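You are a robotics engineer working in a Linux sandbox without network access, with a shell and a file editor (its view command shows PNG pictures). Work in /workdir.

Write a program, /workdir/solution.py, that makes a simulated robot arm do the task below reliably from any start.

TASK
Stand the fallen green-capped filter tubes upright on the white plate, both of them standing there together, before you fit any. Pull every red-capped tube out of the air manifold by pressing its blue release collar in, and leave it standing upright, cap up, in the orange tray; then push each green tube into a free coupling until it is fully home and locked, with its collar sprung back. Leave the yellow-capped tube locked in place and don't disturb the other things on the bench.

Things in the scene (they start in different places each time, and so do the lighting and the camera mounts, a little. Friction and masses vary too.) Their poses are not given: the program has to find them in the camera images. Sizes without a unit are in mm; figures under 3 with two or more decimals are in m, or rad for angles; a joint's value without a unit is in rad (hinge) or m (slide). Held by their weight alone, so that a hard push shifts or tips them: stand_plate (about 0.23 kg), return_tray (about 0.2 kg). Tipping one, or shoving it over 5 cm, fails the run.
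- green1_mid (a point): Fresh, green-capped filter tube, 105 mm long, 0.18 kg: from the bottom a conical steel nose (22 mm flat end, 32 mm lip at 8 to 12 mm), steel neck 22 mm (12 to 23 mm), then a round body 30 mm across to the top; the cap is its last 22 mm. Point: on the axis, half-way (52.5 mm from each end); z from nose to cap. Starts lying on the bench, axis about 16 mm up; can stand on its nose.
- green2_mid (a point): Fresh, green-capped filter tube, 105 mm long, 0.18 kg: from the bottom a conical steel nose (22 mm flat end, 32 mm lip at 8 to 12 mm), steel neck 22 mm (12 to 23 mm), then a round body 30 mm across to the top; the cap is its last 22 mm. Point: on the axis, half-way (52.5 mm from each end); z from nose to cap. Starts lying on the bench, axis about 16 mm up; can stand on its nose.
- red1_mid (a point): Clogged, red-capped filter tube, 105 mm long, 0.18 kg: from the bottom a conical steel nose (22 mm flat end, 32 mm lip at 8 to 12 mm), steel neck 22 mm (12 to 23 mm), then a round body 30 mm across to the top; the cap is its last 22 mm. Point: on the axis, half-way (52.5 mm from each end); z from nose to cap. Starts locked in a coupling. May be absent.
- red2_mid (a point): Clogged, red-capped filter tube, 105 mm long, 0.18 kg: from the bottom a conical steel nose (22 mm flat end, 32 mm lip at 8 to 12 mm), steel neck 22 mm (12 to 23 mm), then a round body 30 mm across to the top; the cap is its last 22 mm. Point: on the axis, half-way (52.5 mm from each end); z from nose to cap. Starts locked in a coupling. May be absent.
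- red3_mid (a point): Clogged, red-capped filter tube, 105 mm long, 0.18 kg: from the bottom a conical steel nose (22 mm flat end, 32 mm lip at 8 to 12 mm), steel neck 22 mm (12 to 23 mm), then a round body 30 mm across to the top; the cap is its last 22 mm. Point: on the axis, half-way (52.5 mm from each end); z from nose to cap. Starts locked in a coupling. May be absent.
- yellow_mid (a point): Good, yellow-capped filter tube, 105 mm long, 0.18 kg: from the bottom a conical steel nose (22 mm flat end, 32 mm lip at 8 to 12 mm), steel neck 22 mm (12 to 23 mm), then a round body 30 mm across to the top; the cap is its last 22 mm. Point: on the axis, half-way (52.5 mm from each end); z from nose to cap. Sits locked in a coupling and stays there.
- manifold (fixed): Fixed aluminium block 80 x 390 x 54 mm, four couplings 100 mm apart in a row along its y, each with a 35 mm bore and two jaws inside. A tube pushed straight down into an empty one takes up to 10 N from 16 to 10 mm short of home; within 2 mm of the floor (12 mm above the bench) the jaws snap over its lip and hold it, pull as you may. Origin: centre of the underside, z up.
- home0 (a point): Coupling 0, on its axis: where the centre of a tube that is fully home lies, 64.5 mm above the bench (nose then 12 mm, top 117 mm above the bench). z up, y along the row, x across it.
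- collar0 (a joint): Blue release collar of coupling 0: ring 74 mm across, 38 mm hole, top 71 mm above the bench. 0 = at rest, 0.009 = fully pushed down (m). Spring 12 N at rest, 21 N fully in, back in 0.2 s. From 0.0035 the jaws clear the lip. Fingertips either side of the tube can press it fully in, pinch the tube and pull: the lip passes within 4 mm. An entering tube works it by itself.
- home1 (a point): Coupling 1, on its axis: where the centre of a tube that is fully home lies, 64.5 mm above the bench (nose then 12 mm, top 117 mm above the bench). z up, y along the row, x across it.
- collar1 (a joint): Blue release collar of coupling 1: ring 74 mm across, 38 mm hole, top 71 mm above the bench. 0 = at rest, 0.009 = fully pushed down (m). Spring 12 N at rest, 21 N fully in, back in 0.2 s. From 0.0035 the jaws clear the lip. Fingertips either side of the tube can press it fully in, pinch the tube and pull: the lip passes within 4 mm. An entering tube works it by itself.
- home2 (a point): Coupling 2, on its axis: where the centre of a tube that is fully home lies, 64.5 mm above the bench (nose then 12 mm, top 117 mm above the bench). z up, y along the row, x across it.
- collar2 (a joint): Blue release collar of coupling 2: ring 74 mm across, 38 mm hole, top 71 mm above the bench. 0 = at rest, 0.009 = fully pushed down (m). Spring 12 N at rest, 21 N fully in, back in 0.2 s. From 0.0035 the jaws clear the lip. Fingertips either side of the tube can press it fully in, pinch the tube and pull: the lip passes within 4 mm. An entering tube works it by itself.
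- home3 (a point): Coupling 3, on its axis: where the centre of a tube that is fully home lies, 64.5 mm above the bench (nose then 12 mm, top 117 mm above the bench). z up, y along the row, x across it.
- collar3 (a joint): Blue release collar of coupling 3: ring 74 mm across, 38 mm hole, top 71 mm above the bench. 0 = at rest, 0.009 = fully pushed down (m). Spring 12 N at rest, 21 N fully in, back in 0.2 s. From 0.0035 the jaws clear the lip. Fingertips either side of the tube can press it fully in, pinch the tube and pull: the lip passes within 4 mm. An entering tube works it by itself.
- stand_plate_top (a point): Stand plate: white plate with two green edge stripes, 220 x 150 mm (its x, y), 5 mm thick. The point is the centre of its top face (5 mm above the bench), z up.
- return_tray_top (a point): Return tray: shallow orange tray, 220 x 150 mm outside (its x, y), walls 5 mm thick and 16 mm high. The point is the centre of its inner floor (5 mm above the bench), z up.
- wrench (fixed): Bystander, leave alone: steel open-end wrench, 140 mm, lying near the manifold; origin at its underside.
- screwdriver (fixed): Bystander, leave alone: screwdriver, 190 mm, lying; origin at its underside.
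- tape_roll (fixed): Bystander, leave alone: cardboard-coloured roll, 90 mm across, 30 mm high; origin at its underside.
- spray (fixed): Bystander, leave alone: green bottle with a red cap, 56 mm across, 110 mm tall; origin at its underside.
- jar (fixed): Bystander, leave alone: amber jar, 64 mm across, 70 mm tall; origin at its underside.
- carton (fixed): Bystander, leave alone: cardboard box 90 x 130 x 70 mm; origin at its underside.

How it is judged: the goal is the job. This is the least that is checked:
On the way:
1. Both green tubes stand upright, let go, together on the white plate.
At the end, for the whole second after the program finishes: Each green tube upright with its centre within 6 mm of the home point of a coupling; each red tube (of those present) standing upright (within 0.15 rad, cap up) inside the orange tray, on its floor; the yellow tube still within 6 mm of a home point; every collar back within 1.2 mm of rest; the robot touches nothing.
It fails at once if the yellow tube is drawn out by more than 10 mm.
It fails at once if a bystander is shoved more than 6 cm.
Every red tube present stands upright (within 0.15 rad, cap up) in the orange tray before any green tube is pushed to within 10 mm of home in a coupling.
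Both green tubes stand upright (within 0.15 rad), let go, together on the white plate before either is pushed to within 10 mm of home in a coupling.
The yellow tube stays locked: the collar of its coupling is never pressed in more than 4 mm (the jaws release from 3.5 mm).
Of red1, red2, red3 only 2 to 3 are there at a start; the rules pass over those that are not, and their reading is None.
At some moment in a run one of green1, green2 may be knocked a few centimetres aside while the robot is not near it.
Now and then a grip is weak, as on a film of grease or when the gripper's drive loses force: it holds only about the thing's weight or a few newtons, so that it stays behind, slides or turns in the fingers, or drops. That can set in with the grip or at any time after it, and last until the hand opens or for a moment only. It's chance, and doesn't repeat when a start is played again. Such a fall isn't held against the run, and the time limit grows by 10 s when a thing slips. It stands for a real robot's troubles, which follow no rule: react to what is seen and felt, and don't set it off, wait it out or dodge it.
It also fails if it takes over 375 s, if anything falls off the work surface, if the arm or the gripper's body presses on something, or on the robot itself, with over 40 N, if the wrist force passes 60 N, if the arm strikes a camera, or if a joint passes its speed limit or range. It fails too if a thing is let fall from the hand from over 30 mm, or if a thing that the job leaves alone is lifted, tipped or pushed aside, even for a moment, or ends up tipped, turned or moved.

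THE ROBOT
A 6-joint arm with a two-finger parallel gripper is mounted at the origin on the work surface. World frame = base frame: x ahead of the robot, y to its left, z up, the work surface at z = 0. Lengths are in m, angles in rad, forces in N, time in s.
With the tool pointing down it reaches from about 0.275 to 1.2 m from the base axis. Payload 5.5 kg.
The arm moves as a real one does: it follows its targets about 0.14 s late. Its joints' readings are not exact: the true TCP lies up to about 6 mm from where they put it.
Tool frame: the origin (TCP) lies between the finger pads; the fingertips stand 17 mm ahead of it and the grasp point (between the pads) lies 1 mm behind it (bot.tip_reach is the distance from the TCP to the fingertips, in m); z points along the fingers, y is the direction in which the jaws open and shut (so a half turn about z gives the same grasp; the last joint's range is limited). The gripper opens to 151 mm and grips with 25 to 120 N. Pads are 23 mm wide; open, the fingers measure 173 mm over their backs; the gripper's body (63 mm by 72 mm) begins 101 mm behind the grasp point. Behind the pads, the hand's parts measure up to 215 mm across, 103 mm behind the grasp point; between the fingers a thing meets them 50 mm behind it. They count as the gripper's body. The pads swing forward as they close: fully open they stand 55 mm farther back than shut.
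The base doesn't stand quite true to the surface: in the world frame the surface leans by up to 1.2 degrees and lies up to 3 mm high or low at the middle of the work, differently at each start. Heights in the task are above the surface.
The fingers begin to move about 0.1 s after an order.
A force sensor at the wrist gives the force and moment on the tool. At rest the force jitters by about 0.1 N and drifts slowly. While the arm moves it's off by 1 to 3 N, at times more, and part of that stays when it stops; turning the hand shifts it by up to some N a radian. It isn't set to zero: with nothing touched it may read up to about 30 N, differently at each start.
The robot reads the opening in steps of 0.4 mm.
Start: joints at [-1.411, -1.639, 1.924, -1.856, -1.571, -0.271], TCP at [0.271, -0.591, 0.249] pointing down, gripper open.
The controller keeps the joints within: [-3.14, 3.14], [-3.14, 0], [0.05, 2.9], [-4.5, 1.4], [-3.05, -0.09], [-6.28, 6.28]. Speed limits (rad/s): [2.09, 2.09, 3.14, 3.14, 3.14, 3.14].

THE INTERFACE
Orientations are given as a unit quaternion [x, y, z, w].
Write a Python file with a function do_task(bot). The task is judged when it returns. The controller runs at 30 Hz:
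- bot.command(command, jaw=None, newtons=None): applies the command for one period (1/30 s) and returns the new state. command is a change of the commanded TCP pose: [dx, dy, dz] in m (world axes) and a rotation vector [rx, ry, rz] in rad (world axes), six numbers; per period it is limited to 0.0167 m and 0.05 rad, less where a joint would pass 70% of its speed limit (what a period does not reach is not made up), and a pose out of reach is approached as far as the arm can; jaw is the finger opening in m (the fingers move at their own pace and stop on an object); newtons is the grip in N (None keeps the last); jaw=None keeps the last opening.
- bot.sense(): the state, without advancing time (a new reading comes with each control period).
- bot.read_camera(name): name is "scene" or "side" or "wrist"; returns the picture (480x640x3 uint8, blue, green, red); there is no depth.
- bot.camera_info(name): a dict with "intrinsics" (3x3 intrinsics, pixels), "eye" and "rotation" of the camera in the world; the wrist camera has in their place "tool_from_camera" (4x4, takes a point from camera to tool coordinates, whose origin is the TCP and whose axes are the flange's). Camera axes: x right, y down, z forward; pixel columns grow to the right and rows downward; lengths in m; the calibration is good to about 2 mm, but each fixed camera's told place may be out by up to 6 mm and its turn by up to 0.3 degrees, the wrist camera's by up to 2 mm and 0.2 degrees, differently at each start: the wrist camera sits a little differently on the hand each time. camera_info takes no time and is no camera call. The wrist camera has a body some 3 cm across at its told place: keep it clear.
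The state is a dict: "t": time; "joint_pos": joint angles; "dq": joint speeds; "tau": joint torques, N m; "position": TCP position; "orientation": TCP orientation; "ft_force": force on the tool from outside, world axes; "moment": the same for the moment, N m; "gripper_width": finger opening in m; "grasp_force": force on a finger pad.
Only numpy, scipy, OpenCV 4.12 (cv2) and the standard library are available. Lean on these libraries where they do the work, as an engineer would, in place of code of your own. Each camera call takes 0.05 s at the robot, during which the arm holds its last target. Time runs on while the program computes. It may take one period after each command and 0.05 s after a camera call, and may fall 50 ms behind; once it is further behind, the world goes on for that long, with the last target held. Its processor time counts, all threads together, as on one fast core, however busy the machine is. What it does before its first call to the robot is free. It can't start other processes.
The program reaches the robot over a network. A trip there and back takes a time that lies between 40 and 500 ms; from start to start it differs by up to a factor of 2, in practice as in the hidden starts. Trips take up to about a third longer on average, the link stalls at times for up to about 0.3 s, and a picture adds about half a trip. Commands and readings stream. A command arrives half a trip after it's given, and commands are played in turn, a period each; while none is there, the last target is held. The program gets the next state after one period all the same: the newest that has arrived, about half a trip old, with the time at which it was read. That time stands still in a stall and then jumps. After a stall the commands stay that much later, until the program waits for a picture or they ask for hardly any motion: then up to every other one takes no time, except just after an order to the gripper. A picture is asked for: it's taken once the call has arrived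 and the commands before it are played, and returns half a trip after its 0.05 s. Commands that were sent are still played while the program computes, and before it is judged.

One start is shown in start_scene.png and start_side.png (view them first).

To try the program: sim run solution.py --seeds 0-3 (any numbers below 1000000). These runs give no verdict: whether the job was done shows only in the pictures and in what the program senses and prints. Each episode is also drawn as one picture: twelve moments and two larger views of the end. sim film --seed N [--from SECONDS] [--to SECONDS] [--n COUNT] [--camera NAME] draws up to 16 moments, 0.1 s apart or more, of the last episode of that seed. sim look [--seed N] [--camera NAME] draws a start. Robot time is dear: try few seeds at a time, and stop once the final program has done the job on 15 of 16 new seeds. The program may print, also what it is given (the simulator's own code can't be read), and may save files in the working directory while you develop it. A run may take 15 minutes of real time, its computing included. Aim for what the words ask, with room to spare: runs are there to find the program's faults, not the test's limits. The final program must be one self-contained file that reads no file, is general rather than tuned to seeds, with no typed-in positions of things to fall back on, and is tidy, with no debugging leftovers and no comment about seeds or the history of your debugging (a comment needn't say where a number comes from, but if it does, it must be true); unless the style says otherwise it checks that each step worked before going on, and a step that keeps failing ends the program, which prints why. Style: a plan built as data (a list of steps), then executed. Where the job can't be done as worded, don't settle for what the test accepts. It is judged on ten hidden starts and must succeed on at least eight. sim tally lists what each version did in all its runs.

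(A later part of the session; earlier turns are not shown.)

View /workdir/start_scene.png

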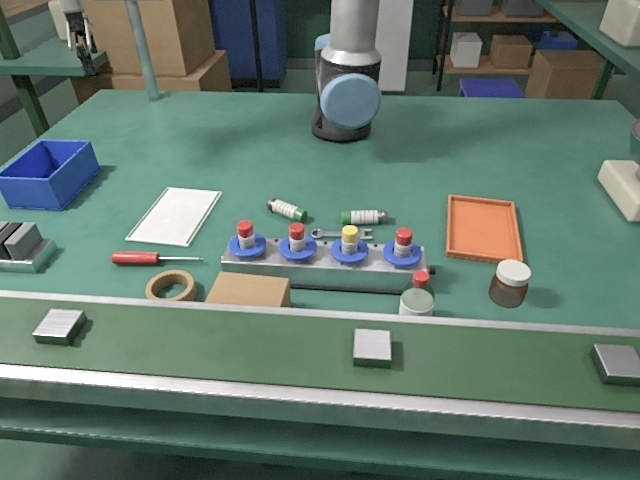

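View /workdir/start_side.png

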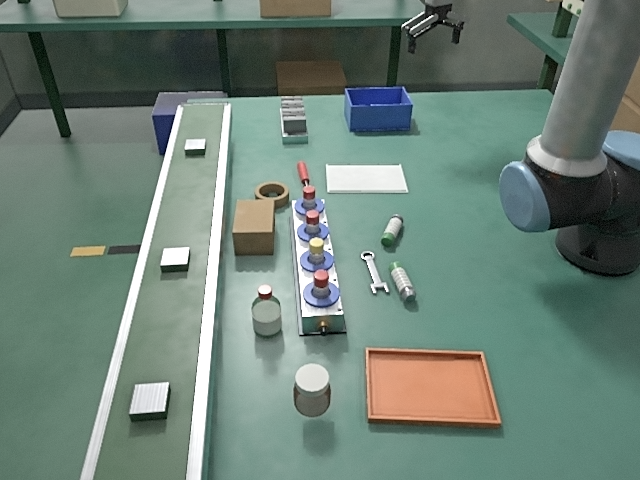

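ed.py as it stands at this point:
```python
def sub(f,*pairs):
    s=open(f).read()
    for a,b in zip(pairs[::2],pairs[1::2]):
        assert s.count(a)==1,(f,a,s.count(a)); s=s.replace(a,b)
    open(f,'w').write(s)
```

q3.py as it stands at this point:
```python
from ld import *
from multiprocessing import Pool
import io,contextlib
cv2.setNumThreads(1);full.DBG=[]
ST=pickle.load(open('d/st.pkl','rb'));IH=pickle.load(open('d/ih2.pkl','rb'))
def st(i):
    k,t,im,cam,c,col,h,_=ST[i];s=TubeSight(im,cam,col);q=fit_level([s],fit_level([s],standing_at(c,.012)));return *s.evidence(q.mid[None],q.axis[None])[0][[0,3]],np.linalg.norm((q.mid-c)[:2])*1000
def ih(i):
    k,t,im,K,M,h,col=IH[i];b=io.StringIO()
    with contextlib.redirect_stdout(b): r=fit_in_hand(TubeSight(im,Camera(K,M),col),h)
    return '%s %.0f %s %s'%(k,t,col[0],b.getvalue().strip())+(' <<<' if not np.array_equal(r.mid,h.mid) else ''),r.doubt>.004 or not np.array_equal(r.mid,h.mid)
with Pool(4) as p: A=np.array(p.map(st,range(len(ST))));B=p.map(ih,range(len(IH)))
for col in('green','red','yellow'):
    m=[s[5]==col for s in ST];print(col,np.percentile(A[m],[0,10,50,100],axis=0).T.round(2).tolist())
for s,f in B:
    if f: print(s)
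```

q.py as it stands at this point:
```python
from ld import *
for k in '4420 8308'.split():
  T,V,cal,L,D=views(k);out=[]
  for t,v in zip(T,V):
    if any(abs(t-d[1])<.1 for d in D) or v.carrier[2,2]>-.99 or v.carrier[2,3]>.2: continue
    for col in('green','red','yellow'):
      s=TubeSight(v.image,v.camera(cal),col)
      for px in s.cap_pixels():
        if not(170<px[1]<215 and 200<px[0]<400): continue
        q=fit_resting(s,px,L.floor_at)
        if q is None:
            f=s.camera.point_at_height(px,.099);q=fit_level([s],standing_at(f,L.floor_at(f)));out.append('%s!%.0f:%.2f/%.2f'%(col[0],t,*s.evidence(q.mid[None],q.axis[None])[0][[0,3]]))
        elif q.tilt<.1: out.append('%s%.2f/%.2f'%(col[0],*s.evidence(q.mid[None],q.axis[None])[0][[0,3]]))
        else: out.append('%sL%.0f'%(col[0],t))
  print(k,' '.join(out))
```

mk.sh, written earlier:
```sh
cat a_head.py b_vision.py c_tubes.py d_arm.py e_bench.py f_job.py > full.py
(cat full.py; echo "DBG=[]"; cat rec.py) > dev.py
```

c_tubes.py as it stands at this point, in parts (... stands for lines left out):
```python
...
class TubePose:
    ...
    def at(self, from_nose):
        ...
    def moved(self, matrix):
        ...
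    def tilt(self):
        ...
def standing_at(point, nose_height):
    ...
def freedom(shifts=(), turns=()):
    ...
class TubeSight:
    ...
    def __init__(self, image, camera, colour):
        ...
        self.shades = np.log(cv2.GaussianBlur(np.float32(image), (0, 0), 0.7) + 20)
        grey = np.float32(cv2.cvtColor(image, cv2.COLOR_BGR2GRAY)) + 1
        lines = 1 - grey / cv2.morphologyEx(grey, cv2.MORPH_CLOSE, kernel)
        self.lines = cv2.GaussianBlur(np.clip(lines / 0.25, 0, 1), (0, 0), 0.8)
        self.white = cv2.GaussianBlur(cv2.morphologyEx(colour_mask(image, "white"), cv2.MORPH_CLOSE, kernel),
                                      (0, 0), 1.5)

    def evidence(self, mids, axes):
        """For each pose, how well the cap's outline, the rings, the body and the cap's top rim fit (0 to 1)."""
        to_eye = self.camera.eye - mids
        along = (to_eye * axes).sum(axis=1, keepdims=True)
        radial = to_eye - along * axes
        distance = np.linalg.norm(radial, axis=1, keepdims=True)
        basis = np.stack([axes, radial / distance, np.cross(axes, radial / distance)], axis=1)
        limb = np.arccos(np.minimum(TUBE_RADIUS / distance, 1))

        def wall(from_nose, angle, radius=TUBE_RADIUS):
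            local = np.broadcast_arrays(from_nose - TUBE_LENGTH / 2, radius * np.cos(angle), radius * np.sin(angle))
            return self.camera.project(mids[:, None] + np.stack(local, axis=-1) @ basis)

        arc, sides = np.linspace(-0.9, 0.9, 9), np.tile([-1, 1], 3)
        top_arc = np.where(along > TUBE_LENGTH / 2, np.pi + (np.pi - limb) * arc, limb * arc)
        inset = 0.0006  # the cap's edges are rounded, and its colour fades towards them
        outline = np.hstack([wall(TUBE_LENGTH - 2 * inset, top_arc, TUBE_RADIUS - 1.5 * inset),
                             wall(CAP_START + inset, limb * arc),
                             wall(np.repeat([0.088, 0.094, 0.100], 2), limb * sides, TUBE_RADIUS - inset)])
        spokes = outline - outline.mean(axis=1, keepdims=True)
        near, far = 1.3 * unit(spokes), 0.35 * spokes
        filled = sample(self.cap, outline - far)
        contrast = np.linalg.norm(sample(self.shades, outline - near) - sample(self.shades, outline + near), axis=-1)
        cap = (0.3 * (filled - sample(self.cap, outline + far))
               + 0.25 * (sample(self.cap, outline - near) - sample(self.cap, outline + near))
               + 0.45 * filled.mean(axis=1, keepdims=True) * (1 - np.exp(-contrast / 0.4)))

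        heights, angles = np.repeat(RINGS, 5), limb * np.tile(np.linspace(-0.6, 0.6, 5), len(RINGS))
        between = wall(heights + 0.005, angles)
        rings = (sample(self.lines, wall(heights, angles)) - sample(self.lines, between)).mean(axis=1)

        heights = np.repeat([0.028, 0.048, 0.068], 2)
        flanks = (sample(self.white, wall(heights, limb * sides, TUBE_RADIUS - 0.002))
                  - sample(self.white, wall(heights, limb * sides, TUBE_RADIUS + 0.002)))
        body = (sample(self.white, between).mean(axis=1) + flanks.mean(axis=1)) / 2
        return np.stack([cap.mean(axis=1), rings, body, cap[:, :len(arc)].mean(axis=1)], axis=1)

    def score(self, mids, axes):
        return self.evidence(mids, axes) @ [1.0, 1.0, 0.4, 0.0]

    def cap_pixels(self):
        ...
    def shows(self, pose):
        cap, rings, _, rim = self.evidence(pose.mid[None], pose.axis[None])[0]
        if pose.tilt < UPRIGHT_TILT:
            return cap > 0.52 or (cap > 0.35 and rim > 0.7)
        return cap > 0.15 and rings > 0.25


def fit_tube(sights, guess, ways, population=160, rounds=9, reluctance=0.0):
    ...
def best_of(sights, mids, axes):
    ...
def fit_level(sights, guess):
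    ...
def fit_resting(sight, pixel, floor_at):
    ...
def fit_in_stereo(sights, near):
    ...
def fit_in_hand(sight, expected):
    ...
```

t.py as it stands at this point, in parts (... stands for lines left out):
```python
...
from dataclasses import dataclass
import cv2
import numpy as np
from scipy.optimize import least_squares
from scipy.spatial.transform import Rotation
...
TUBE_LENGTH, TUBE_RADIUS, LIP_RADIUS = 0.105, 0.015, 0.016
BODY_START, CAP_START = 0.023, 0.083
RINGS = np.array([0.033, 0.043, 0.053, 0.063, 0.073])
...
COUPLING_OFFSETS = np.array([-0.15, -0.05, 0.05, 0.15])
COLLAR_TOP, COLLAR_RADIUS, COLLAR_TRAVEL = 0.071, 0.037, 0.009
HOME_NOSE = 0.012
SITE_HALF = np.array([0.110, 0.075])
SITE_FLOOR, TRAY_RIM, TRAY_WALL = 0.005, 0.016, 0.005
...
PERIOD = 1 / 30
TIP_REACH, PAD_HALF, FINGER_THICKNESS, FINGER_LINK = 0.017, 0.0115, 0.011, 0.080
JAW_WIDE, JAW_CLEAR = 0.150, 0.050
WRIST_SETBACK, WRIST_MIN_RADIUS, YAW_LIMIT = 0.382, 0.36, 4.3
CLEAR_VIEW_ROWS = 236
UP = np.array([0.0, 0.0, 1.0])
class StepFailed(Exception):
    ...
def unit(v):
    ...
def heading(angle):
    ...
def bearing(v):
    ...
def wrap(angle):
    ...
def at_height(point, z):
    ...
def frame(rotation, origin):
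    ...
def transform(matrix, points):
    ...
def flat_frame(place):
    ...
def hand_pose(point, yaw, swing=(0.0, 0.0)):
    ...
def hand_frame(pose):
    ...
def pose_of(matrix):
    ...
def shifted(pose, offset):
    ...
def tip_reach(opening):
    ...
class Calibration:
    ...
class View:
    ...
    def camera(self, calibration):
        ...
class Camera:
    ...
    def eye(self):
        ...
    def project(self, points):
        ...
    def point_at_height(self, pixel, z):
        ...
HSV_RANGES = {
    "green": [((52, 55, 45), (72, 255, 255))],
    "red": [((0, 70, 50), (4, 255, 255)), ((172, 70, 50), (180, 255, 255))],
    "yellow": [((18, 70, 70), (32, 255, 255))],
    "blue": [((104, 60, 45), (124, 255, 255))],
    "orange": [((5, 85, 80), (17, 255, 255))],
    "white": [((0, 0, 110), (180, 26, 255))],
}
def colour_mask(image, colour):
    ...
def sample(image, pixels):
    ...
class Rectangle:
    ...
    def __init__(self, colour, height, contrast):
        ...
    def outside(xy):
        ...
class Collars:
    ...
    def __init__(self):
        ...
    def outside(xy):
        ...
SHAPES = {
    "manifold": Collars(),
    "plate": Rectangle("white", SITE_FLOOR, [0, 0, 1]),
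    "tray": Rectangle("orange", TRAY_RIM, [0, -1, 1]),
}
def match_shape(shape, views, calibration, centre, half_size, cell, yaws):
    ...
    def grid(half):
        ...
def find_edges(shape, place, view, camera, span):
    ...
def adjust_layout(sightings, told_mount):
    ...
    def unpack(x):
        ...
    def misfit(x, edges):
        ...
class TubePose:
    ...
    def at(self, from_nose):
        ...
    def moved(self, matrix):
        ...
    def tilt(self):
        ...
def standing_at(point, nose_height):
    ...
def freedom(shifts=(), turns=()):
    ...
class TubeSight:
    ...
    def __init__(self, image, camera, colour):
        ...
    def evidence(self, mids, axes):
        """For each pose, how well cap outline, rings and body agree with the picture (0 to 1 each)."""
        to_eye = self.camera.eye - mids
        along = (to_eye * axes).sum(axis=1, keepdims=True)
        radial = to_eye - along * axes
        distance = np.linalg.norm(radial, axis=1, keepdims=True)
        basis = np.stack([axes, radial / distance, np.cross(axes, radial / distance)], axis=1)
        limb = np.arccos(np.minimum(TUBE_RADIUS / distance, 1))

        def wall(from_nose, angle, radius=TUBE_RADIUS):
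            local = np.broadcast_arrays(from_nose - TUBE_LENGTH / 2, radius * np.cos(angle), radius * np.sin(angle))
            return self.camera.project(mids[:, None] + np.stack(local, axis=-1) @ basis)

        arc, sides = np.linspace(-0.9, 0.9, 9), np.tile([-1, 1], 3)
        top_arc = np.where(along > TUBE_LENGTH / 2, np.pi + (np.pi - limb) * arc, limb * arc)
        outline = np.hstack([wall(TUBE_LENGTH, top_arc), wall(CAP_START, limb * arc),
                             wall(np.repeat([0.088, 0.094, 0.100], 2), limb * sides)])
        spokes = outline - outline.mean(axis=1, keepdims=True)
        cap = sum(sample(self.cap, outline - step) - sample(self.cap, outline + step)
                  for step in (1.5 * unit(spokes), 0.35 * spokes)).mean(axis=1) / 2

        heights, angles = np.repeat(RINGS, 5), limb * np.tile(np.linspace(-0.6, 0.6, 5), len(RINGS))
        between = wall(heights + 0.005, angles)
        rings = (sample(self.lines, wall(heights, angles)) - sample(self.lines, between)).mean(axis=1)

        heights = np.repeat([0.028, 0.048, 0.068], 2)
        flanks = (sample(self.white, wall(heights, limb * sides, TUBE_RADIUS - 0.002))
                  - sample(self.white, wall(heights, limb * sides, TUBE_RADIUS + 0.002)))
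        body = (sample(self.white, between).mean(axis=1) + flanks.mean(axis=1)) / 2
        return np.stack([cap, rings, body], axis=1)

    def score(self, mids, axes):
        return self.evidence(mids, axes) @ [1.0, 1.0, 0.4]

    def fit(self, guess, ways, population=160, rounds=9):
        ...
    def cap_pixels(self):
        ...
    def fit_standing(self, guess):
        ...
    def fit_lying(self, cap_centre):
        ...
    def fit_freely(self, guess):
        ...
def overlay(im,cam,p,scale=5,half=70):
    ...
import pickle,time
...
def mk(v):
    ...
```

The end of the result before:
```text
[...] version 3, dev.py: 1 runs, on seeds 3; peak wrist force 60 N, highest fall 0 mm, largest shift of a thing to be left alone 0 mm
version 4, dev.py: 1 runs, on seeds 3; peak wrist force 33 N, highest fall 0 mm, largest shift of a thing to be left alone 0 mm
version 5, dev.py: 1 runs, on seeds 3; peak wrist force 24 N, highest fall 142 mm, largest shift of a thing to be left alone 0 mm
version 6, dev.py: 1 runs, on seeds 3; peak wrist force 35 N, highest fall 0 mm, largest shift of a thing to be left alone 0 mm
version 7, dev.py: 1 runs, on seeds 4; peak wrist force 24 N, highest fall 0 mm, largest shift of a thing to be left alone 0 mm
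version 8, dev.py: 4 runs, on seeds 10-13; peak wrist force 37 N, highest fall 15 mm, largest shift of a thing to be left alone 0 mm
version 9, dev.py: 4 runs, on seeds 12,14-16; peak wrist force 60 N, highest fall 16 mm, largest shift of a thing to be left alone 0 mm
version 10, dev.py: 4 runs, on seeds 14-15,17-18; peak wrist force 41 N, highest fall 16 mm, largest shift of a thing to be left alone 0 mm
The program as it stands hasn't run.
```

```bash
cd /workdir && cp c_tubes.py c_tubes.bak && cat > e1.py <<'E'
from ed import sub
sub('c_tubes.py','''        spokes = outline - outline.mean(axis=1, keepdims=True)
        near, far = 1.3 * unit(spokes), 0.35 * spokes
        filled = sample(self.cap, outline - far)
        contrast = np.linalg.norm(sample(self.shades, outline - near) - sample(self.shades, outline + near), axis=-1)
        cap = (0.3 * (filled - sample(self.cap, outline + far))
               + 0.25 * (sample(self.cap, outline - near) - sample(self.cap, outline + near))
               + 0.45 * filled.mean(axis=1, keepdims=True) * (1 - np.exp(-contrast / 0.4)))
''','''        cap = self.cap_edge(outline)
        rim, cap = cap[:, :len(arc)].mean(axis=1), cap.mean(axis=1)
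        # The side of a standing cap may take on the colour of what is round it, so that only its top shows.
        standing = axes[:, 2] > np.cos(UPRIGHT_TILT)
        if standing.any():
            top = wall(TUBE_LENGTH - inset, np.radians(np.arange(0, 360, 15)) + 0 * limb, TUBE_RADIUS - 1.5 * inset)
            cap = np.maximum(cap, standing * self.cap_edge(top).mean(axis=1))
''','''np.stack([cap.mean(axis=1), rings, body, cap[:, :len(arc)].mean(axis=1)], axis=1)''','np.stack([cap, rings, body, rim], axis=1)',
'''    def evidence(self''','''    def cap_edge(self, outline):
        """How much each point of some outlines looks like the edge of a patch of cap colour (0 to 1)."""
        spokes = outline - outline.mean(axis=1, keepdims=True)
        near, far = 1.3 * unit(spokes), 0.35 * spokes
        filled = sample(self.cap, outline - far)
        contrast = np.linalg.norm(sample(self.shades, outline - near) - sample(self.shades, outline + near), axis=-1)
        return (0.3 * (filled - sample(self.cap, outline + far))
                + 0.25 * (sample(self.cap, outline - near) - sample(self.cap, outline + near))
                + 0.45 * filled.mean(axis=1, keepdims=True) * (1 - np.exp(-contrast / 0.4)))

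    def evidence(self''')
E
python3 e1.py; sh mk.sh 7; export OMP_NUM_THREADS=1; python3 q3.py; python3 q.py
```

```text
green [[0.53, 0.53, 0.57, 0.69], [0.44, 0.45, 0.49, 0.71], [0.1, 0.5, 1.13, 2.84]]
red [[0.65, 0.65, 0.73, 0.76], [0.6, 0.62, 0.72, 0.77], [0.05, 0.22, 0.66, 2.39]]
yellow [[0.7, 0.72, 0.76, 0.79], [0.73, 0.76, 0.8, 0.83], [0.44, 0.46, 0.89, 1.49]]
4420 60 g held 0.89 | slid   9.0 +0.05 | turned  11.8 +0.11
4420 324 g held 0.88 | slid   9.1 +0.05 | turned   6.1 +0.06
4420 371 g held 0.87 | slid   9.8 +0.07 | turned  11.7 +0.09
3838 32 g held 0.88 | slid   4.0 +0.02 | turned   3.0 +0.33
4420n 130 r held 0.88 | slid   3.7 +0.02 | turned   2.2 -0.05
6215n 100 r held 0.77 | slid   2.6 +0.01 | turned   1.4 +0.01
5275n 94 r held 0.88 | slid  -8.9 +0.20 | turned   1.4 +0.10 <<<
4420 g0.84/0.84 g0.84/0.86 r0.65/0.60 r0.68/0.70 r0.65/0.62 r0.69/0.72 r0.65/0.61 r0.68/0.69 r0.69/0.73 r0.68/0.68 g0.85/0.85 g0.82/0.80 g0.84/0.82 g0.83/0.84 g0.53/0.49 g0.53/0.47 y!221:0.17/0.14 g0.57/0.51 g0.53/0.49 y!226:0.17/0.14 g0.58/0.51 g0.54/0.48 y!230:0.18/0.13 g0.57/0.52 g0.54/0.48 y!233:0.18/0.12 g0.58/0.51 g0.54/0.48 y!241:0.17/0.17 g0.56/0.50 y!252:0.17/0.08 g0.53/0.48 g0.53/0.46 y!276:0.18/0.15 g0.56/0.50 g0.53/0.48 y!282:0.17/0.12 g0.56/0.52 g0.54/0.49 y!285:0.18/0.13 g0.57/0.52 g0.54/0.49 y!289:0.18/0.14 g0.56/0.51 g0.54/0.51 y!297:0.17/0.15 g0.55/0.52 g0.53/0.49 y!300:0.17/0.14 g0.57/0.49 g0.54/0.48 y!304:0.18/0.13 g0.57/0.52 g0.53/0.49 g0.53/0.46 y!334:0.18/0.12 g0.57/0.50 g0.53/0.49 y!339:0.18/0.15 g0.57/0.49 g0.54/0.52 y!347:0.17/0.15 g0.56/0.50 g0.53/0.49 y!351:0.18/0.12 g0.57/0.52 g0.54/0.48 y!355:0.18/0.13 g0.58/0.52 g0.53/0.48 g0.53/0.46 y!385:0.17/0.15 g0.57/0.51 g0.54/0.48 y!390:0.18/0.12 g0.56/0.51 g0.53/0.48 y!394:0.18/0.13
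8308 g0.84/0.83 gL91 g0.76/0.76 g0.81/0.81 g0.76/0.79 r!116:0.30/0.17 g0.70/0.66 g0.71/0.77 g0.79/0.79 r0.70/0.69 r0.67/0.70 r0.70/0.70 r0.68/0.69 r0.67/0.67 g!170:0.06/0.04 g0.75/0.75 g!172:0.07/0.11 g0.72/0.75 g!196:0.07/0.04 g0.76/0.77 g0.61/0.57 g0.62/0.56 y0.79/0.81 r0.67/0.66
```

```bash
cd /workdir && cat > e1.py <<'E'
from ed import sub
sub('c_tubes.py','''        cap = self.cap_edge(outline)
        rim, cap = cap[:, :len(arc)].mean(axis=1), cap.mean(axis=1)
''','''        cap = self.cap_edge(outline)
''','standing * self.cap_edge(top).mean(axis=1))','standing * self.cap_edge(top))',
'np.stack([cap, rings, body, rim], axis=1)','np.stack([cap, rings, body], axis=1)',
'"""How much each point of some outlines looks like the edge of a patch of cap colour (0 to 1)."""','"""How much each of some outlines looks like the edge of a patch of cap colour (0 to 1)."""',
'''(1 - np.exp(-contrast / 0.4)))
''','''(1 - np.exp(-contrast / 0.4))).mean(axis=1)
''',
"how well the cap's outline, the rings, the body and the cap's top rim fit","how well the cap's outline, the rings and the body fit",
'[1.0, 1.0, 0.4, 0.0]','[1.0, 1.0, 0.4]',
'''        cap, rings, _, rim = self.evidence(pose.mid[None], pose.axis[None])[0]
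        if pose.tilt < UPRIGHT_TILT:
            return cap > 0.52 or (cap > 0.35 and rim > 0.7)
        return cap > 0.15 and rings > 0.25
''','''        cap, rings, _ = self.evidence(pose.mid[None], pose.axis[None])[0]
        return cap > 0.43 if pose.tilt < UPRIGHT_TILT else cap > 0.15 and rings > 0.25
''')
E
python3 e1.py; sh mk.sh 7; sim run dev.py --seeds 15,19,20,21 2>&1 | cut -c1-230
```

```text
seed 15: ran (228.6 s, 5.78 s of it while the program computed)
  peaks (forces smoothed over 0.04 s; joint_speed as a share of its limit): {'wrist_N': 37.46, 'joint_speed': 0.58}
  printed:
    KEY 4420
       cal [ 0.0061  0.0149  0.9999 -0.0019] [0.238  0.8578 0.0813] {'manifold': array([0.6697, 0.0166, 1.4527]), 'plate': array([ 0.498 , -0.3555,  0.0262]), 'tray': array([0.4863, 0.3683, 0.0604])}
     16.1 s  done: survey the bench
       hover TubePose(mid=array([0.4623, 0.1001, 0.0155]), axis=array([0.3297, 0.9441, 0.    ]), score=np.float64(1.718977952003479), doubt=0.0) [0.8361 1.9125 0.    ] 1.8 0.05 [ 0.4631  0.1025  0.0235 -0.7415  0.2589 -1.9067]
       touched True [ 0.155   0.185  -7.6936]
       held 1.15 | slid  -0.2 +0.01 | turned  -1.2 +0.01
    green tube 2 has moved
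       held 1.16 | slid  -0.2 +0.01 | turned  -0.9 +0.00
       put [ 0.5491 -0.354   0.0622 -0.     -0.7854 -3.1416] [-0.0288  0.0897 -0.8666]
     42.2 s  done: stand green tube 1 on the plate
       hover TubePose(mid=array([ 0.578 , -0.1732,  0.0155]), axis=array([ 0.3125, -0.9499,  0.    ]), score=np.float64(1.7394558906555175), doubt=0.0) [-0.2961 -0.5776  0.    ] 1.84 0.122 [ 0.578  -0.1732  0.0013  0.     -0.     
       touched True [  0.0219  -0.0221 -13.8171]
       put [ 0.4613  0.0413 -0.0018  0.      0.     -0.1181] [-0.0865  0.035  -0.0416]
     66.3 s  stand green tube 2 on the plate: green tube 2 was laid aside, to be taken with a better grip
       hover TubePose(mid=array([0.4613, 0.0404, 0.0155]), axis=array([-0.1228, -0.9924,  0.    ]), score=np.float64(1.73685120344162), doubt=0.0) [-1.2721 -1.6231  0.    ] 1.79 0.05 [ 0.461   0.0379  0.0235  0.7795 -0.0964  1.447
       touched True [ 0.0187 -0.2158 -9.3077]
       held 1.14 | slid  -0.6 +0.01 | turned  -1.2 +0.02
       put [ 0.443  -0.3547  0.0622 -0.7854  0.      1.5708] [-0.0627  0.0131  1.3223]
     88.3 s  done: stand green tube 2 on the plate
     88.3 s  done: check the plate
       collar -0.7797926423342705 None [-9.3864  3.9317 18.9489]
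       held 0.96 | slid   1.8 +0.01 | turned   0.5 +0.03
       held 0.91 | slid   1.7 +0.00 | turned   0.3 +0.01
       put [0.5522 0.3722 0.0717 0.     0.     3.1416] [-0.0963 -0.0302  0.6441]
    113.6 s  done: move red tube 1 to the tray
       collar 0.13461316823497327 None [-9.7818  2.2262 18.8193]
       held 0.91 | slid   2.3 +0.01 | turned   0.4 +0.01
       held 0.86 | slid   2.8 +0.01 | turned   2.6 -0.05
       put [0.4874 0.3683 0.0716 0.     0.     3.1416] [-0.0908 -0.0279  0.5673]
    138.7 s  done: move red tube 2 to the tray
       collar -0.03320624680043516 None [-10.6152   1.1444  18.8181]
       held 1.02 | slid   0.7 +0.00 | turned   0.1 +0.00
       held 0.95 | slid   1.2 +0.00 | turned   0.4 +0.01
       put [0.4225 0.3644 0.0716 0.     0.     3.1416] [-0.0765 -0.0227  0.4576]
    163.0 s  done: move red tube 3 to the tray
    165.8 s  done: check the tray
    170.8 s  done: check the plate
       held 0.96 | slid   2.1 +0.02 | turned   0.9 +0.00
       coupling [ 0.5199 -0.6387  0.    ]
       pushed -1.819860611126472 [ 0.6534 -0.1333  0.0978] [-4.8004  2.6313 21.1831]
    193.6 s  done: fit green tube 1
       held 1.17 | slid   1.3 +0.02 | turned   0.4 +0.01
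       coupling [ 0.077  -0.2388  0.    ]
       pushed -1.7600773710900706 [ 0.6648 -0.0335  0.0979] [-5.265   1.5775 21.1593]
    217.7 s  done: fit green tube 2
    222.6 s  done: check the manifold
    226.4 s  done: check the tray
    the job is done
seed 19: ran (202.02 s, 6.19 s of it while the program computed)
  peaks (forces smoothed over 0.04 s; joint_speed as a share of its limit): {'wrist_N': 34.81, 'joint_speed': 0.58}
  printed:
    KEY 2853
       cal [ 0.017   0.0087  0.9998 -0.0076] [0.2187 0.015  0.0746] {'manifold': array([0.6631, 0.0231, 1.4548]), 'plate': array([ 0.4987, -0.3631,  0.1708]), 'tray': array([0.4895, 0.3639, 2.9755])}
     31.1 s  done: survey the bench
       hover TubePose(mid=array([ 0.4719, -0.0901,  0.0155]), axis=array([-0.1666,  0.986 ,  0.    ]), score=np.float64(1.7202456951141358), doubt=0.0) [1.1146 1.0353 0.    ] 1.78 0.05 [ 0.4715 -0.0876  0.0235 -0.7744 -0.1309 -1.4
       touched True [ 0.0527  0.1689 -5.943 ]
       held 1.03 | slid  -0.6 +0.03 | turned  -5.7 +0.15
       put [ 0.5475 -0.3552  0.062   0.2033 -0.7586 -2.8798] [-0.0006  0.0822 -1.2666]
     54.1 s  done: stand green tube 1 on the plate
       hover TubePose(mid=array([0.1779, 0.1125, 0.0155]), axis=array([ 0.0881, -0.9961,  0.    ]), score=np.float64(1.708898478746414), doubt=0.0) [-1.3651 -0.9297  0.    ] 1.81 0.122 [ 0.1728  0.1121  0.0051 -0.0264  0.2988  0.0
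       touched True [ -1.6941  -0.2011 -11.5552]
       put [ 0.4542  0.0474  0.0032  0.      0.     -0.116 ] [-0.0878  0.0383  1.2444]
     82.5 s  stand green tube 2 on the plate: green tube 2 was laid aside, to be taken with a better grip
       hover TubePose(mid=array([0.4547, 0.0465, 0.0155]), axis=array([-0.1119, -0.9937,  0.    ]), score=np.float64(1.7250213384628297), doubt=0.0) [-1.2242 -0.6604  0.    ] 1.81 0.05 [ 0.4545  0.044   0.0235  0.7805 -0.0879  1.4
       touched True [ 0.011  -0.2145 -7.2613]
       held 1.10 | slid  -0.1 +0.00 | turned   5.1 +0.04
       put [ 0.4445 -0.3682  0.0622 -0.7854  0.      1.5708] [-0.092   0.0702  1.9086]
    102.5 s  done: stand green tube 2 on the plate
    102.5 s  done: check the plate
       collar 0.39644539911591614 None [-9.815   3.6574 19.0779]
       held 1.11 | slid   2.1 +0.02 | turned   1.3 +0.03
       held 0.93 | slid   2.0 +0.02 | turned   1.1 +0.02
       put [0.4265 0.3747 0.0716 0.     0.     3.1416] [-0.1244 -0.0438  1.761 ]
    124.8 s  done: move red tube 1 to the tray
       collar 0.30468221210346036 None [-10.3664   0.8541  18.9154]
       held 1.00 | slid   2.9 +0.01 | turned   0.5 +0.02
       held 0.83 | slid   3.2 +0.01 | turned   0.4 +0.02
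       put [0.4906 0.3639 0.0715 0.     0.     3.1416] [-0.1087 -0.024   1.3723]
    146.6 s  done: move red tube 2 to the tray
    146.6 s  done: check the tray
    151.3 s  done: check the plate
       held 1.06 | slid   3.2 +0.04 | turned   1.0 +0.02
       coupling [ 0.8573 -0.7453  0.    ]
       pushed -1.6593171045831099 [ 0.6474 -0.1268  0.0978] [-4.9645  4.0686 21.0448]
    171.5 s  done: fit green tube 1
       held 1.10 | slid   2.1 +0.03 | turned   1.0 +0.02
       coupling [ 0.275  -0.3316  0.    ]
       pushed -1.9304803267624036 [ 0.6584 -0.027   0.0976] [-5.2979  2.2859 21.111 ]
    193.4 s  done: fit green tube 2
    197.9 s  done: check the manifold
    199.8 s  done: check the tray
    the job is done
seed 20: ran (216.4 s, 5.89 s of it while the program computed)
  peaks (forces smoothed over 0.04 s; joint_speed as a share of its limit): {'wrist_N': 53.06, 'joint_speed': 0.52}
  printed:
    KEY 4423
       cal [ 0.0164 -0.0133  0.9998 -0.0055] [ 0.3563 -1.1554  0.1216] {'manifold': array([ 0.6594, -0.0049,  1.5683]), 'plate': array([ 0.4787, -0.358 ,  3.1201]), 'tray': array([0.4879, 0.372 , 2.9914])}
     16.2 s  done: survey the bench
       hover TubePose(mid=array([0.4657, 0.1094, 0.0155]), axis=array([-0.2561, -0.9667,  0.    ]), score=np.float64(1.7281335234642028), doubt=0.0) [-1.8516 -2.3205  0.    ] 1.84 0.05 [ 0.465   0.107   0.0235  0.7592 -0.2011  1.3
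       touched True [ 0.0126 -0.2164 -8.4973]
       held 1.24 | slid  -0.6 +0.01 | turned  -1.2 +0.02
       put [ 0.4245 -0.3539  0.0621 -0.7586  0.2033  1.309 ] [-0.0701  0.0325  1.9243]
     39.3 s  done: stand green tube 1 on the plate
       hover TubePose(mid=array([ 0.4827, -0.1247,  0.0155]), axis=array([-0.1943,  0.9809,  0.    ]), score=np.float64(1.8018565416336059), doubt=0.0) [0.6964 1.9745 0.    ] 1.82 0.05 [ 0.4822 -0.1223  0.0235 -0.7704 -0.1526 -1.3
       touched True [ 0.0605  0.1415 -7.0722]
       held 1.14 | slid   0.3 -0.00 | turned   6.5 +0.04
       put [ 0.5337 -0.3547  0.062  -0.7854  0.      1.5708] [-0.0993  0.0613  0.5859]
     62.9 s  done: stand green tube 2 on the plate
     62.9 s  done: check the plate
       collar -0.36262067821728194 None [-9.6653  3.4692 18.6051]
       held 1.18 | slid  -0.6 +0.01 | turned   1.0 +0.01
       held 1.09 | slid  -1.2 +0.01 | turned   0.4 +0.01
       put [0.4246 0.3817 0.0717 0.     0.     3.1416] [-0.0699 -0.0346  3.3363]
     87.5 s  done: move red tube 1 to the tray
       collar 0.08896951161456446 None [-9.9017  1.8734 18.6096]
    101.1 s  move red tube 2 to the tray: red tube 2 is not in the hand
       collar -0.046803730754899076 None [-10.0051   2.3967  19.0346]
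       held 1.23 | slid   1.2 +0.02 | turned   0.2 +0.01
       held 1.06 | slid   1.3 +0.03 | turned   0.8 +0.01
       put [0.4889 0.372  0.0716 0.     0.     3.1416] [-0.1137 -0.0352  1.1469]
    126.6 s  done: move red tube 2 to the tray
       collar -0.006248287511209649 None [-10.5762   1.0307  19.1515]
       held 1.20 | slid   1.1 +0.00 | turned   0.4 +0.00
       held 1.03 | slid   1.2 +0.00 | turned   0.5 +0.01
       put [0.5532 0.3622 0.0716 0.     0.     3.1416] [-0.0522 -0.0136  0.9722]
    150.3 s  done: move red tube 3 to the tray
    152.2 s  done: check the tray
    157.5 s  done: check the plate
       held 1.17 | slid   2.4 +0.02 | turned   1.4 +0.01
       coupling [ 0.472  -0.5541  0.    ]
       pushed -2.0697578201144715 [ 0.6604 -0.1557  0.0976] [-4.9505  3.1164 21.0094]
    180.9 s  done: fit green tube 1
       held 1.11 | slid   1.2 +0.02 | turned   1.1 +0.02
       coupling [ 0.0393 -0.2317  0.    ]
       pushed -1.8754604172231646 [ 0.6603 -0.0553  0.0977] [-5.0074  2.0022 21.2548]
    205.2 s  done: fit green tube 2
    210.2 s  done: check the manifold
    214.2 s  done: check the tray
    the job is done
seed 21: stopped at 375.01 s: out of time (375.01 s, 31.64 s of it while the program computed)
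  peaks (forces smoothed over 0.04 s; joint_speed as a share of its limit): {'wrist_N': 37.76, 'joint_speed': 0.53}
  printed:
    KEY 4881
       cal [-0.008  -0.0114  0.9999  0.0106] [-0.3681 -1.0397 -0.1257] {'manifold': array([0.6724, 0.0036, 1.4643]), 'plate': array([ 0.4829, -0.3648,  0.0342]), 'tray': array([0.4916, 0.35  , 3.0086])}
     15.4 s  done: survey the bench
       hover TubePose(mid=array([0.4825, 0.1034, 0.0155]), axis=array([-0.234 , -0.9722,  0.    ]), score=np.float64(1.697312831878662), doubt=0.0) [-1.7735 -1.8034  0.    ] 1.84 0.05 [ 0.4819  0.101   0.0235  0.7636 -0.1838  1.33
       touched True [ 0.0187 -0.2191 -7.098 ]
       held 1.30 | slid  -0.0 +0.00 | turned   5.0 +0.08
       put [ 0.5379 -0.3586  0.0621 -0.7854  0.      1.5708] [-0.0745  0.0079  1.3721]
     37.0 s  done: stand green tube 1 on the plate
       hover TubePose(mid=array([ 0.4647, -0.1248,  0.0155]), axis=array([0.1208, 0.9927, 0.    ]), score=np.float64(1.7650565147399901), doubt=0.0) [0.971  1.5256 0.    ] 1.75 0.05 [ 0.465  -0.1224  0.0235 -0.7797  0.0948 -1.6919
       touched True [ 0.1257  0.1426 -6.0056]
       held 1.00 | slid   0.8 +0.00 | turned  -0.9 +0.02
       put [ 0.4224 -0.3667  0.062  -0.     -0.7854 -3.1416] [-0.0256  0.101  -0.4941]
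     60.1 s  done: stand green tube 2 on the plate
     61.7 s  done: check the plate
       collar -0.432076596518019 None [-10.0762   3.7693  18.8668]
       held 1.07 | slid   2.5 +0.01 | turned   0.7 +0.03
       held 0.85 | slid   2.2 +0.01 | turned   0.9 +0.03
       put [ 0.4283  0.3587  0.0717 -0.     -0.     -3.1416] [-0.1115 -0.0393  3.2311]
     84.9 s  done: move red tube 1 to the tray
       collar 0.12811518840478986 None [-10.259    2.4525  18.9689]
       held 1.14 | slid   3.1 +0.02 | turned   0.5 +0.01
       held 0.94 | slid   2.5 +0.02 | turned   0.8 +0.02
       put [ 0.4928  0.35    0.0717 -0.     -0.     -3.1416] [-0.1499 -0.0377  2.6511]
    108.3 s  done: move red tube 2 to the tray
       collar 0.1480183286278608 None [-10.6415   0.9138  18.8003]
       held 1.08 | slid   2.4 +0.01 | turned   0.4 +0.01
       held 0.86 | slid   2.8 +0.02 | turned   0.8 +0.03
       put [ 0.5572  0.3414  0.0717 -0.     -0.     -3.1416] [-0.1113 -0.0179  2.0237]
    130.8 s  done: move red tube 3 to the tray
    132.5 s  done: check the tray
    174.4 s  check the plate: green tube 2 is nowhere to be seen
    225.2 s  check the plate: green tube 2 is nowhere to be seen
    271.4 s  check the plate: green tube 2 is nowhere to be seen
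    322.4 s  check the plate: green tube 2 is nowhere to be seen
    369.9 s  check the plate: green tube 2 is nowhere to be seen
seed 15 drawn, picture: /workdir/pics/film_24_15.png
seed 19 drawn, picture: /workdir/pics/film_24_19.png
seed 20 drawn, picture: /workdir/pics/film_24_20.png
seed 21 drawn, picture: /workdir/pics/film_24_21.png
4 run
```

View /workdir/pics/film_24_21.png

```bash
cd /workdir && cat lg.py sheet.py pk.py; python3 lg.py 4423 95 102 3
```

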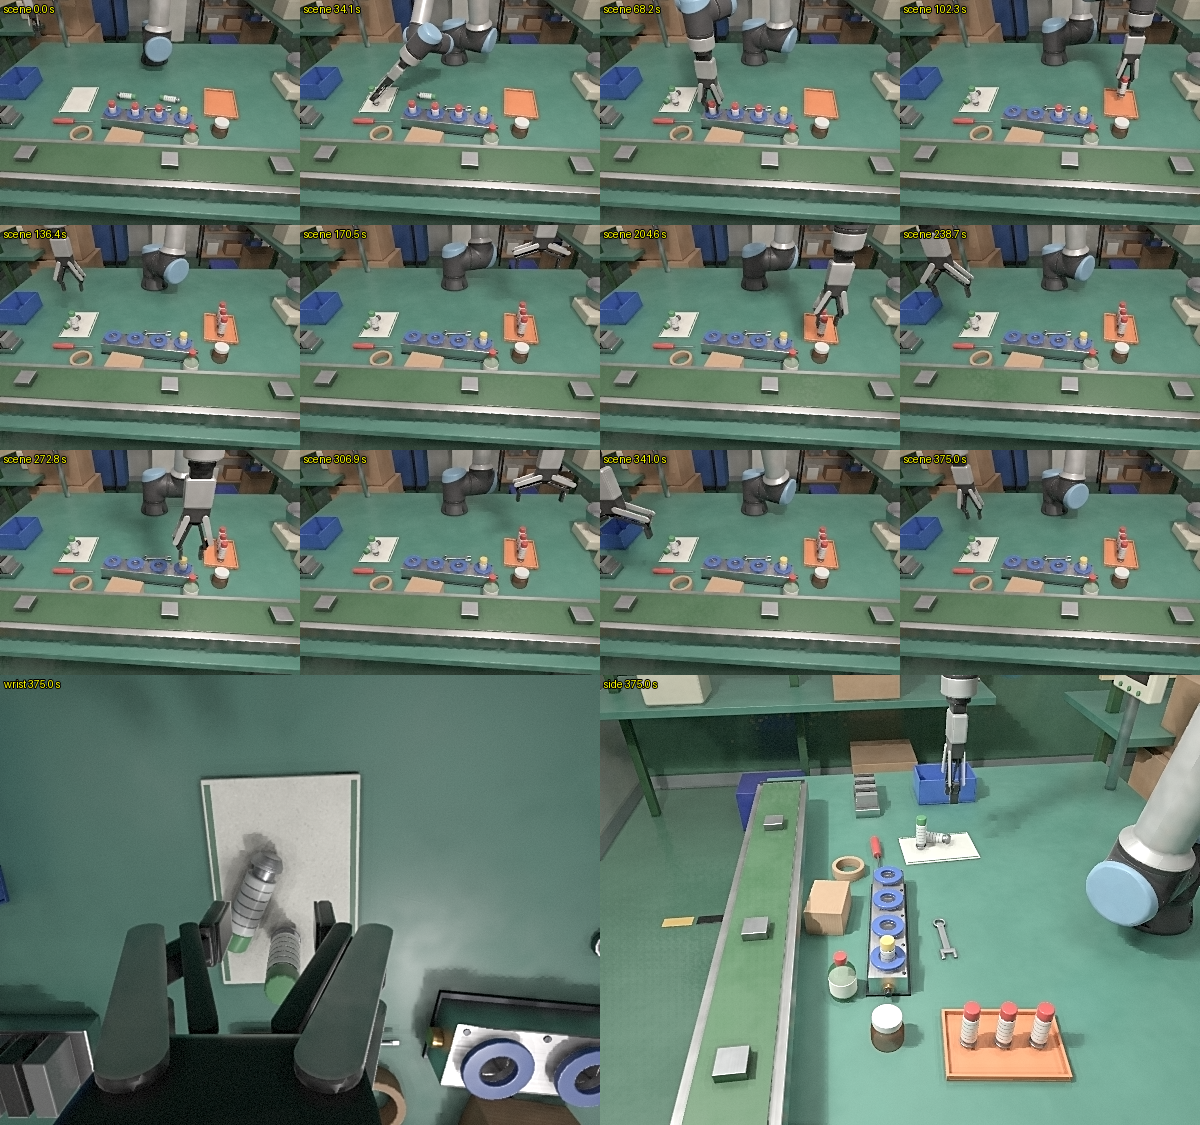

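```text
from ld import *
l,p,D=load(sys.argv[1])
m=(l[:,0]>float(sys.argv[2]))&(l[:,0]<float(sys.argv[3]))
for r in l[m][::int(sys.argv[4])]: print(r[:1].round(2),(r[1:7]*1000).round(1),r[7:10].round(1),(r[10]*1000).round(1),r[11].round(1))
from ld import *
l,p,D=load(sys.argv[1]);a,b=float(sys.argv[2]),float(sys.argv[3])
ims=[]
for n,im,s,_ in p:
    if a<=s['t']<=b: im=im.copy();cv2.putText(im,'%.1f'%s['t'],(5,470),0,1,(0,255,255),2);ims.append(im)
ims=ims[:12];ims+=[ims[0]*0]*(-len(ims)%3)
cv2.imwrite('m.png',np.vstack([np.hstack(ims[i:i+3]) for i in range(0,len(ims),3)]))
from ld import *
ims=[]
for a in sys.argv[1:]:
    k,ts=a.split(':');l,p,D=load(k)
    for t in ts.split(','):
        n,im,s,_=min(p,key=lambda v:abs(v[2]['t']-float(t)));im=im.copy();cv2.putText(im,'%s %.1f'%(k,s['t']),(5,470),0,1,(0,255,255),2);ims.append(im)
ims+=[ims[0]*0]*(-len(ims)%3)
cv2.imwrite('m.png',np.vstack([np.hstack(ims[i:i+3]) for i in range(0,len(ims),3)]))
[95.03] [658.2 -53.9  82.9 658.3 -53.9  84.4] [ 2.7 -1.5 20.5] 39.2 9.2
[95.12] [658.2 -53.9  82.9 658.3 -54.   84.1] [ 2.6 -1.5 20.3] 39.2 9.3
[95.22] [658.2 -53.9  82.9 658.3 -54.   83.9] [ 2.6 -1.5 21. ] 39.2 9.4
[95.33] [658.2 -53.9  82.9 658.3 -54.   83.7] [ 2.6 -1.5 20.8] 39.2 9.4
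[95.43] [658.2 -53.9  82.9 658.3 -54.   83.6] [ 2.6 -1.6 20.8] 39.2 9.4
[95.52] [658.2 -53.9  82.9 658.3 -54.   83.6] [ 2.6 -1.5 21. ] 39.2 9.4
[95.64] [658.2 -53.9  82.9 659.2 -54.6  84.4] [ 6.2 -6.2 23.2] 28.9 32.8
[95.73] [658.2 -53.9  82.9 659.2 -54.6  84.4] [ 7.  -6.3 22.7] 28.9 32.7
[95.82] [658.2 -53.9  83.1 659.3 -54.5  84.4] [11.8 -3.9 20.1] 28.9 37.3
[95.92] [658.2 -53.9  83.5 659.6 -54.4  84.5] [11.7 -4.  20.5] 30.0 13.3
[96.02] [658.1 -53.8  83.8 659.6 -54.4  84.6] [11.7 -3.7 20.9] 30.0 10.8
[96.13] [658.1 -53.8  84.2 659.6 -54.4  84.6] [11.7 -3.7 20.7] 30.0 10.7
[96.23] [658.1 -53.8  84.5 659.6 -54.4  84.8] [12.2 -3.9 20.2] 30.0 10.5
[96.34] [658.1 -53.8  84.8 659.6 -54.4  85.1] [12.1 -3.9 20.2] 30.0 10.3
[96.43] [658.1 -53.8  85.2 659.6 -54.4  85.4] [12.6 -4.  19.6] 30.0 10.2
[96.53] [658.1 -53.8  85.5 659.6 -54.4  85.8] [12.7 -3.9 19.4] 30.0 10.0
[96.63] [658.1 -53.8  85.9 659.6 -54.4  86.1] [12.7 -3.9 18.8] 30.0 9.8
[96.72] [658.1 -53.8  86.2 659.6 -54.4  86.4] [13. -4. 19.] 30.0 9.7
[96.83] [658.1 -53.8  86.5 659.6 -54.4  86.8] [12.9 -3.8 18.3] 30.0 9.5
[96.92] [658.1 -53.8  86.9 659.6 -54.4  87.1] [13.2 -3.8 18.1] 30.0 9.3
[97.02] [658.1 -53.8  87.2 659.5 -54.3  87.4] [13.6 -3.8 17.7] 30.0 9.1
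[97.14] [658.1 -53.8  87.6 659.5 -54.3  87.8] [13.5 -4.1 17.5] 30.0 8.9
[97.23] [658.1 -53.8  87.9 659.5 -54.3  88.1] [13.6 -4.1 17.2] 30.0 8.7
[97.34] [658.1 -53.8  88.2 659.5 -54.3  88.4] [13.7 -4.1 16.8] 30.0 8.5
[97.44] [658.1 -53.8  88.6 659.4 -54.3  88.7] [13.8 -4.1 16.3] 30.0 8.4
[97.54] [658.1 -53.8  88.9 659.4 -54.3  89. ] [13.8 -4.  16. ] 30.0 8.2
[97.63] [658.1 -53.8  89.3 659.4 -54.3  89.3] [13.6 -4.2 15.8] 30.0 8.1
[97.72] [658.1 -53.8  89.6 659.4 -54.3  89.6] [13.7 -4.  15.5] 30.0 7.9
[97.84] [658.  -53.8  89.9 659.3 -54.2  90. ] [13.8 -4.2 15.2] 30.0 7.8
[97.94] [658.  -53.8  90.3 659.3 -54.2  90.3] [13.7 -4.1 14.6] 30.0 7.6
[98.03] [658.  -53.8  90.6 659.2 -54.2  90.6] [13.6 -4.  14.6] 30.0 7.5
[98.13] [658.  -53.8  90.9 659.2 -54.2  90.9] [13.5 -4.3 14.2] 30.0 7.3
[98.22] [658.  -53.7  91.3 659.2 -54.2  91.1] [13.6 -4.  14.1] 30.0 7.2
[98.33] [658.  -53.7  94.1 659.1 -54.2  91.5] [13.8 -4.2 13.5] 30.0 7.0
[98.44] [657.9 -53.6 100.1 659.1 -54.2  91.8] [13.6 -4.  13.5] 30.0 7.5
[98.52] [657.8 -53.5 107.8 659.1 -54.2  92. ] [13.7 -4.2 12.8] 30.0 7.9
[98.63] [657.6 -53.4 115.6 658.5 -54.   92.5] [13.7 -4.7  1. ] 29.6 6.1
[98.73] [657.5 -53.3 123.3 657.8 -53.7  94.8] [12.7 -4.2  0.4] 29.6 8.0
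[98.83] [657.4 -53.2 131.1 657.2 -53.4 100. ] [ 17.2  -6.9 -37.2] 28.2 35.3
[98.92] [657.2 -53.1 138.9 654.7 -52.8 103.2] [ 17.3 -10.3 -51.1] 28.2 35.7
[99.03] [657.1 -53.  146.7 653.7 -52.5 111.1] [ 16.2  -8.6 -49.5] 28.2 34.7
[99.13] [657.  -52.9 153.5 653.7 -52.3 118.8] [ 15.7  -8.4 -48.1] 27.8 34.5
[99.23] [656.9 -52.9 157.4 653.5 -52.1 126.5] [ 16.3  -7.5 -49.5] 27.1 34.6
[99.34] [656.9 -52.9 158.3 653.4 -52.  134.9] [ 15.8  -7.5 -47.4] 26.4 34.3
[99.43] [656.9 -52.9 158.4 653.4 -51.9 141.8] [ 8.6 -7.2 -8.2] 23.1 0.0
[99.53] [656.9 -52.9 158.4 656.9 -52.9 152.4] [12.7 -3.1  3. ] 0.7 0.0
[99.63] [656.9 -52.9 158.4 657.1 -52.9 156.7] [12.7 -4.3  2.2] 0.0 0.0
[99.73] [656.9 -52.9 158.4 657.  -52.9 158. ] [13.3 -4.1  2.2] 0.0 0.0
[100.28] [656.9 -52.9 158.4 656.9 -52.8 158.4] [13.  -3.8  1.9] -0.0 0.0
[100.38] [656.9 -52.9 158.4 656.9 -52.8 158.4] [12.9 -4.   2. ] 0.0 0.0
[100.49] [656.9 -52.9 158.4 656.9 -52.8 158.4] [13.1 -3.9  2.1] 0.0 0.0
[100.58] [656.9 -52.9 158.4 656.9 -52.8 158.4] [13.  -3.9  1.9] 0.0 0.0
[100.68] [656.9 -52.9 158.4 656.9 -52.8 158.4] [13.  -3.9  2.1] 11.7 0.0
[100.78] [656.9 -52.9 158.4 656.9 -52.9 158.4] [13.1 -3.8  2. ] 26.4 0.0
[100.88] [656.9 -52.9 158.4 656.9 -52.8 158.4] [12.9 -3.9  1.9] 43.6 0.0
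[100.98] [656.9 -52.8 161.9 656.9 -52.8 158.4] [13.  -3.9  2.1] 50.1 0.0
[101.08] [656.6 -52.6 177.2 656.9 -52.8 158.4] [13.  -4.1  2. ] 50.1 0.0
[101.18] [656.7 -53.1 180.8 656.9 -52.9 158.4] [13.1 -3.9  1.9] 50.1 0.0
[101.29] [662.  -68.1 182.6 656.7 -52.8 159.3] [13.3 -3.8  0.4] 50.1 0.0
[101.38] [672.4 -97.5 186.1 656.4 -52.6 166.5] [14.1 -3.6  2.2] 50.1 0.0
[101.48] [ 680.3 -119.7  188.7  656.9  -52.8  176.5] [12.5 -4.2  3.6] 50.1 0.0
[101.58] [ 681.3 -122.5  189.1  658.2  -56.7  180.4] [11.7 -0.6  2.6] 50.1 0.0
[101.68] [ 681.3 -122.5  189.1  663.6  -72.1  182.8] [11.2 -2.5  1.4] 50.1 0.0
[101.79] [ 681.3 -122.5  189.1  674.  -101.   186.6] [15.1 -6.   2.1] 50.1 0.0
[101.88] [ 681.3 -122.5  189.1  679.1 -115.9  188.4] [14.1 -6.7  2.3] 50.1 0.0
[101.98] [ 681.3 -122.5  189.1  680.8 -120.9  188.9] [13.8 -3.7  1.5] 50.1 0.0
```

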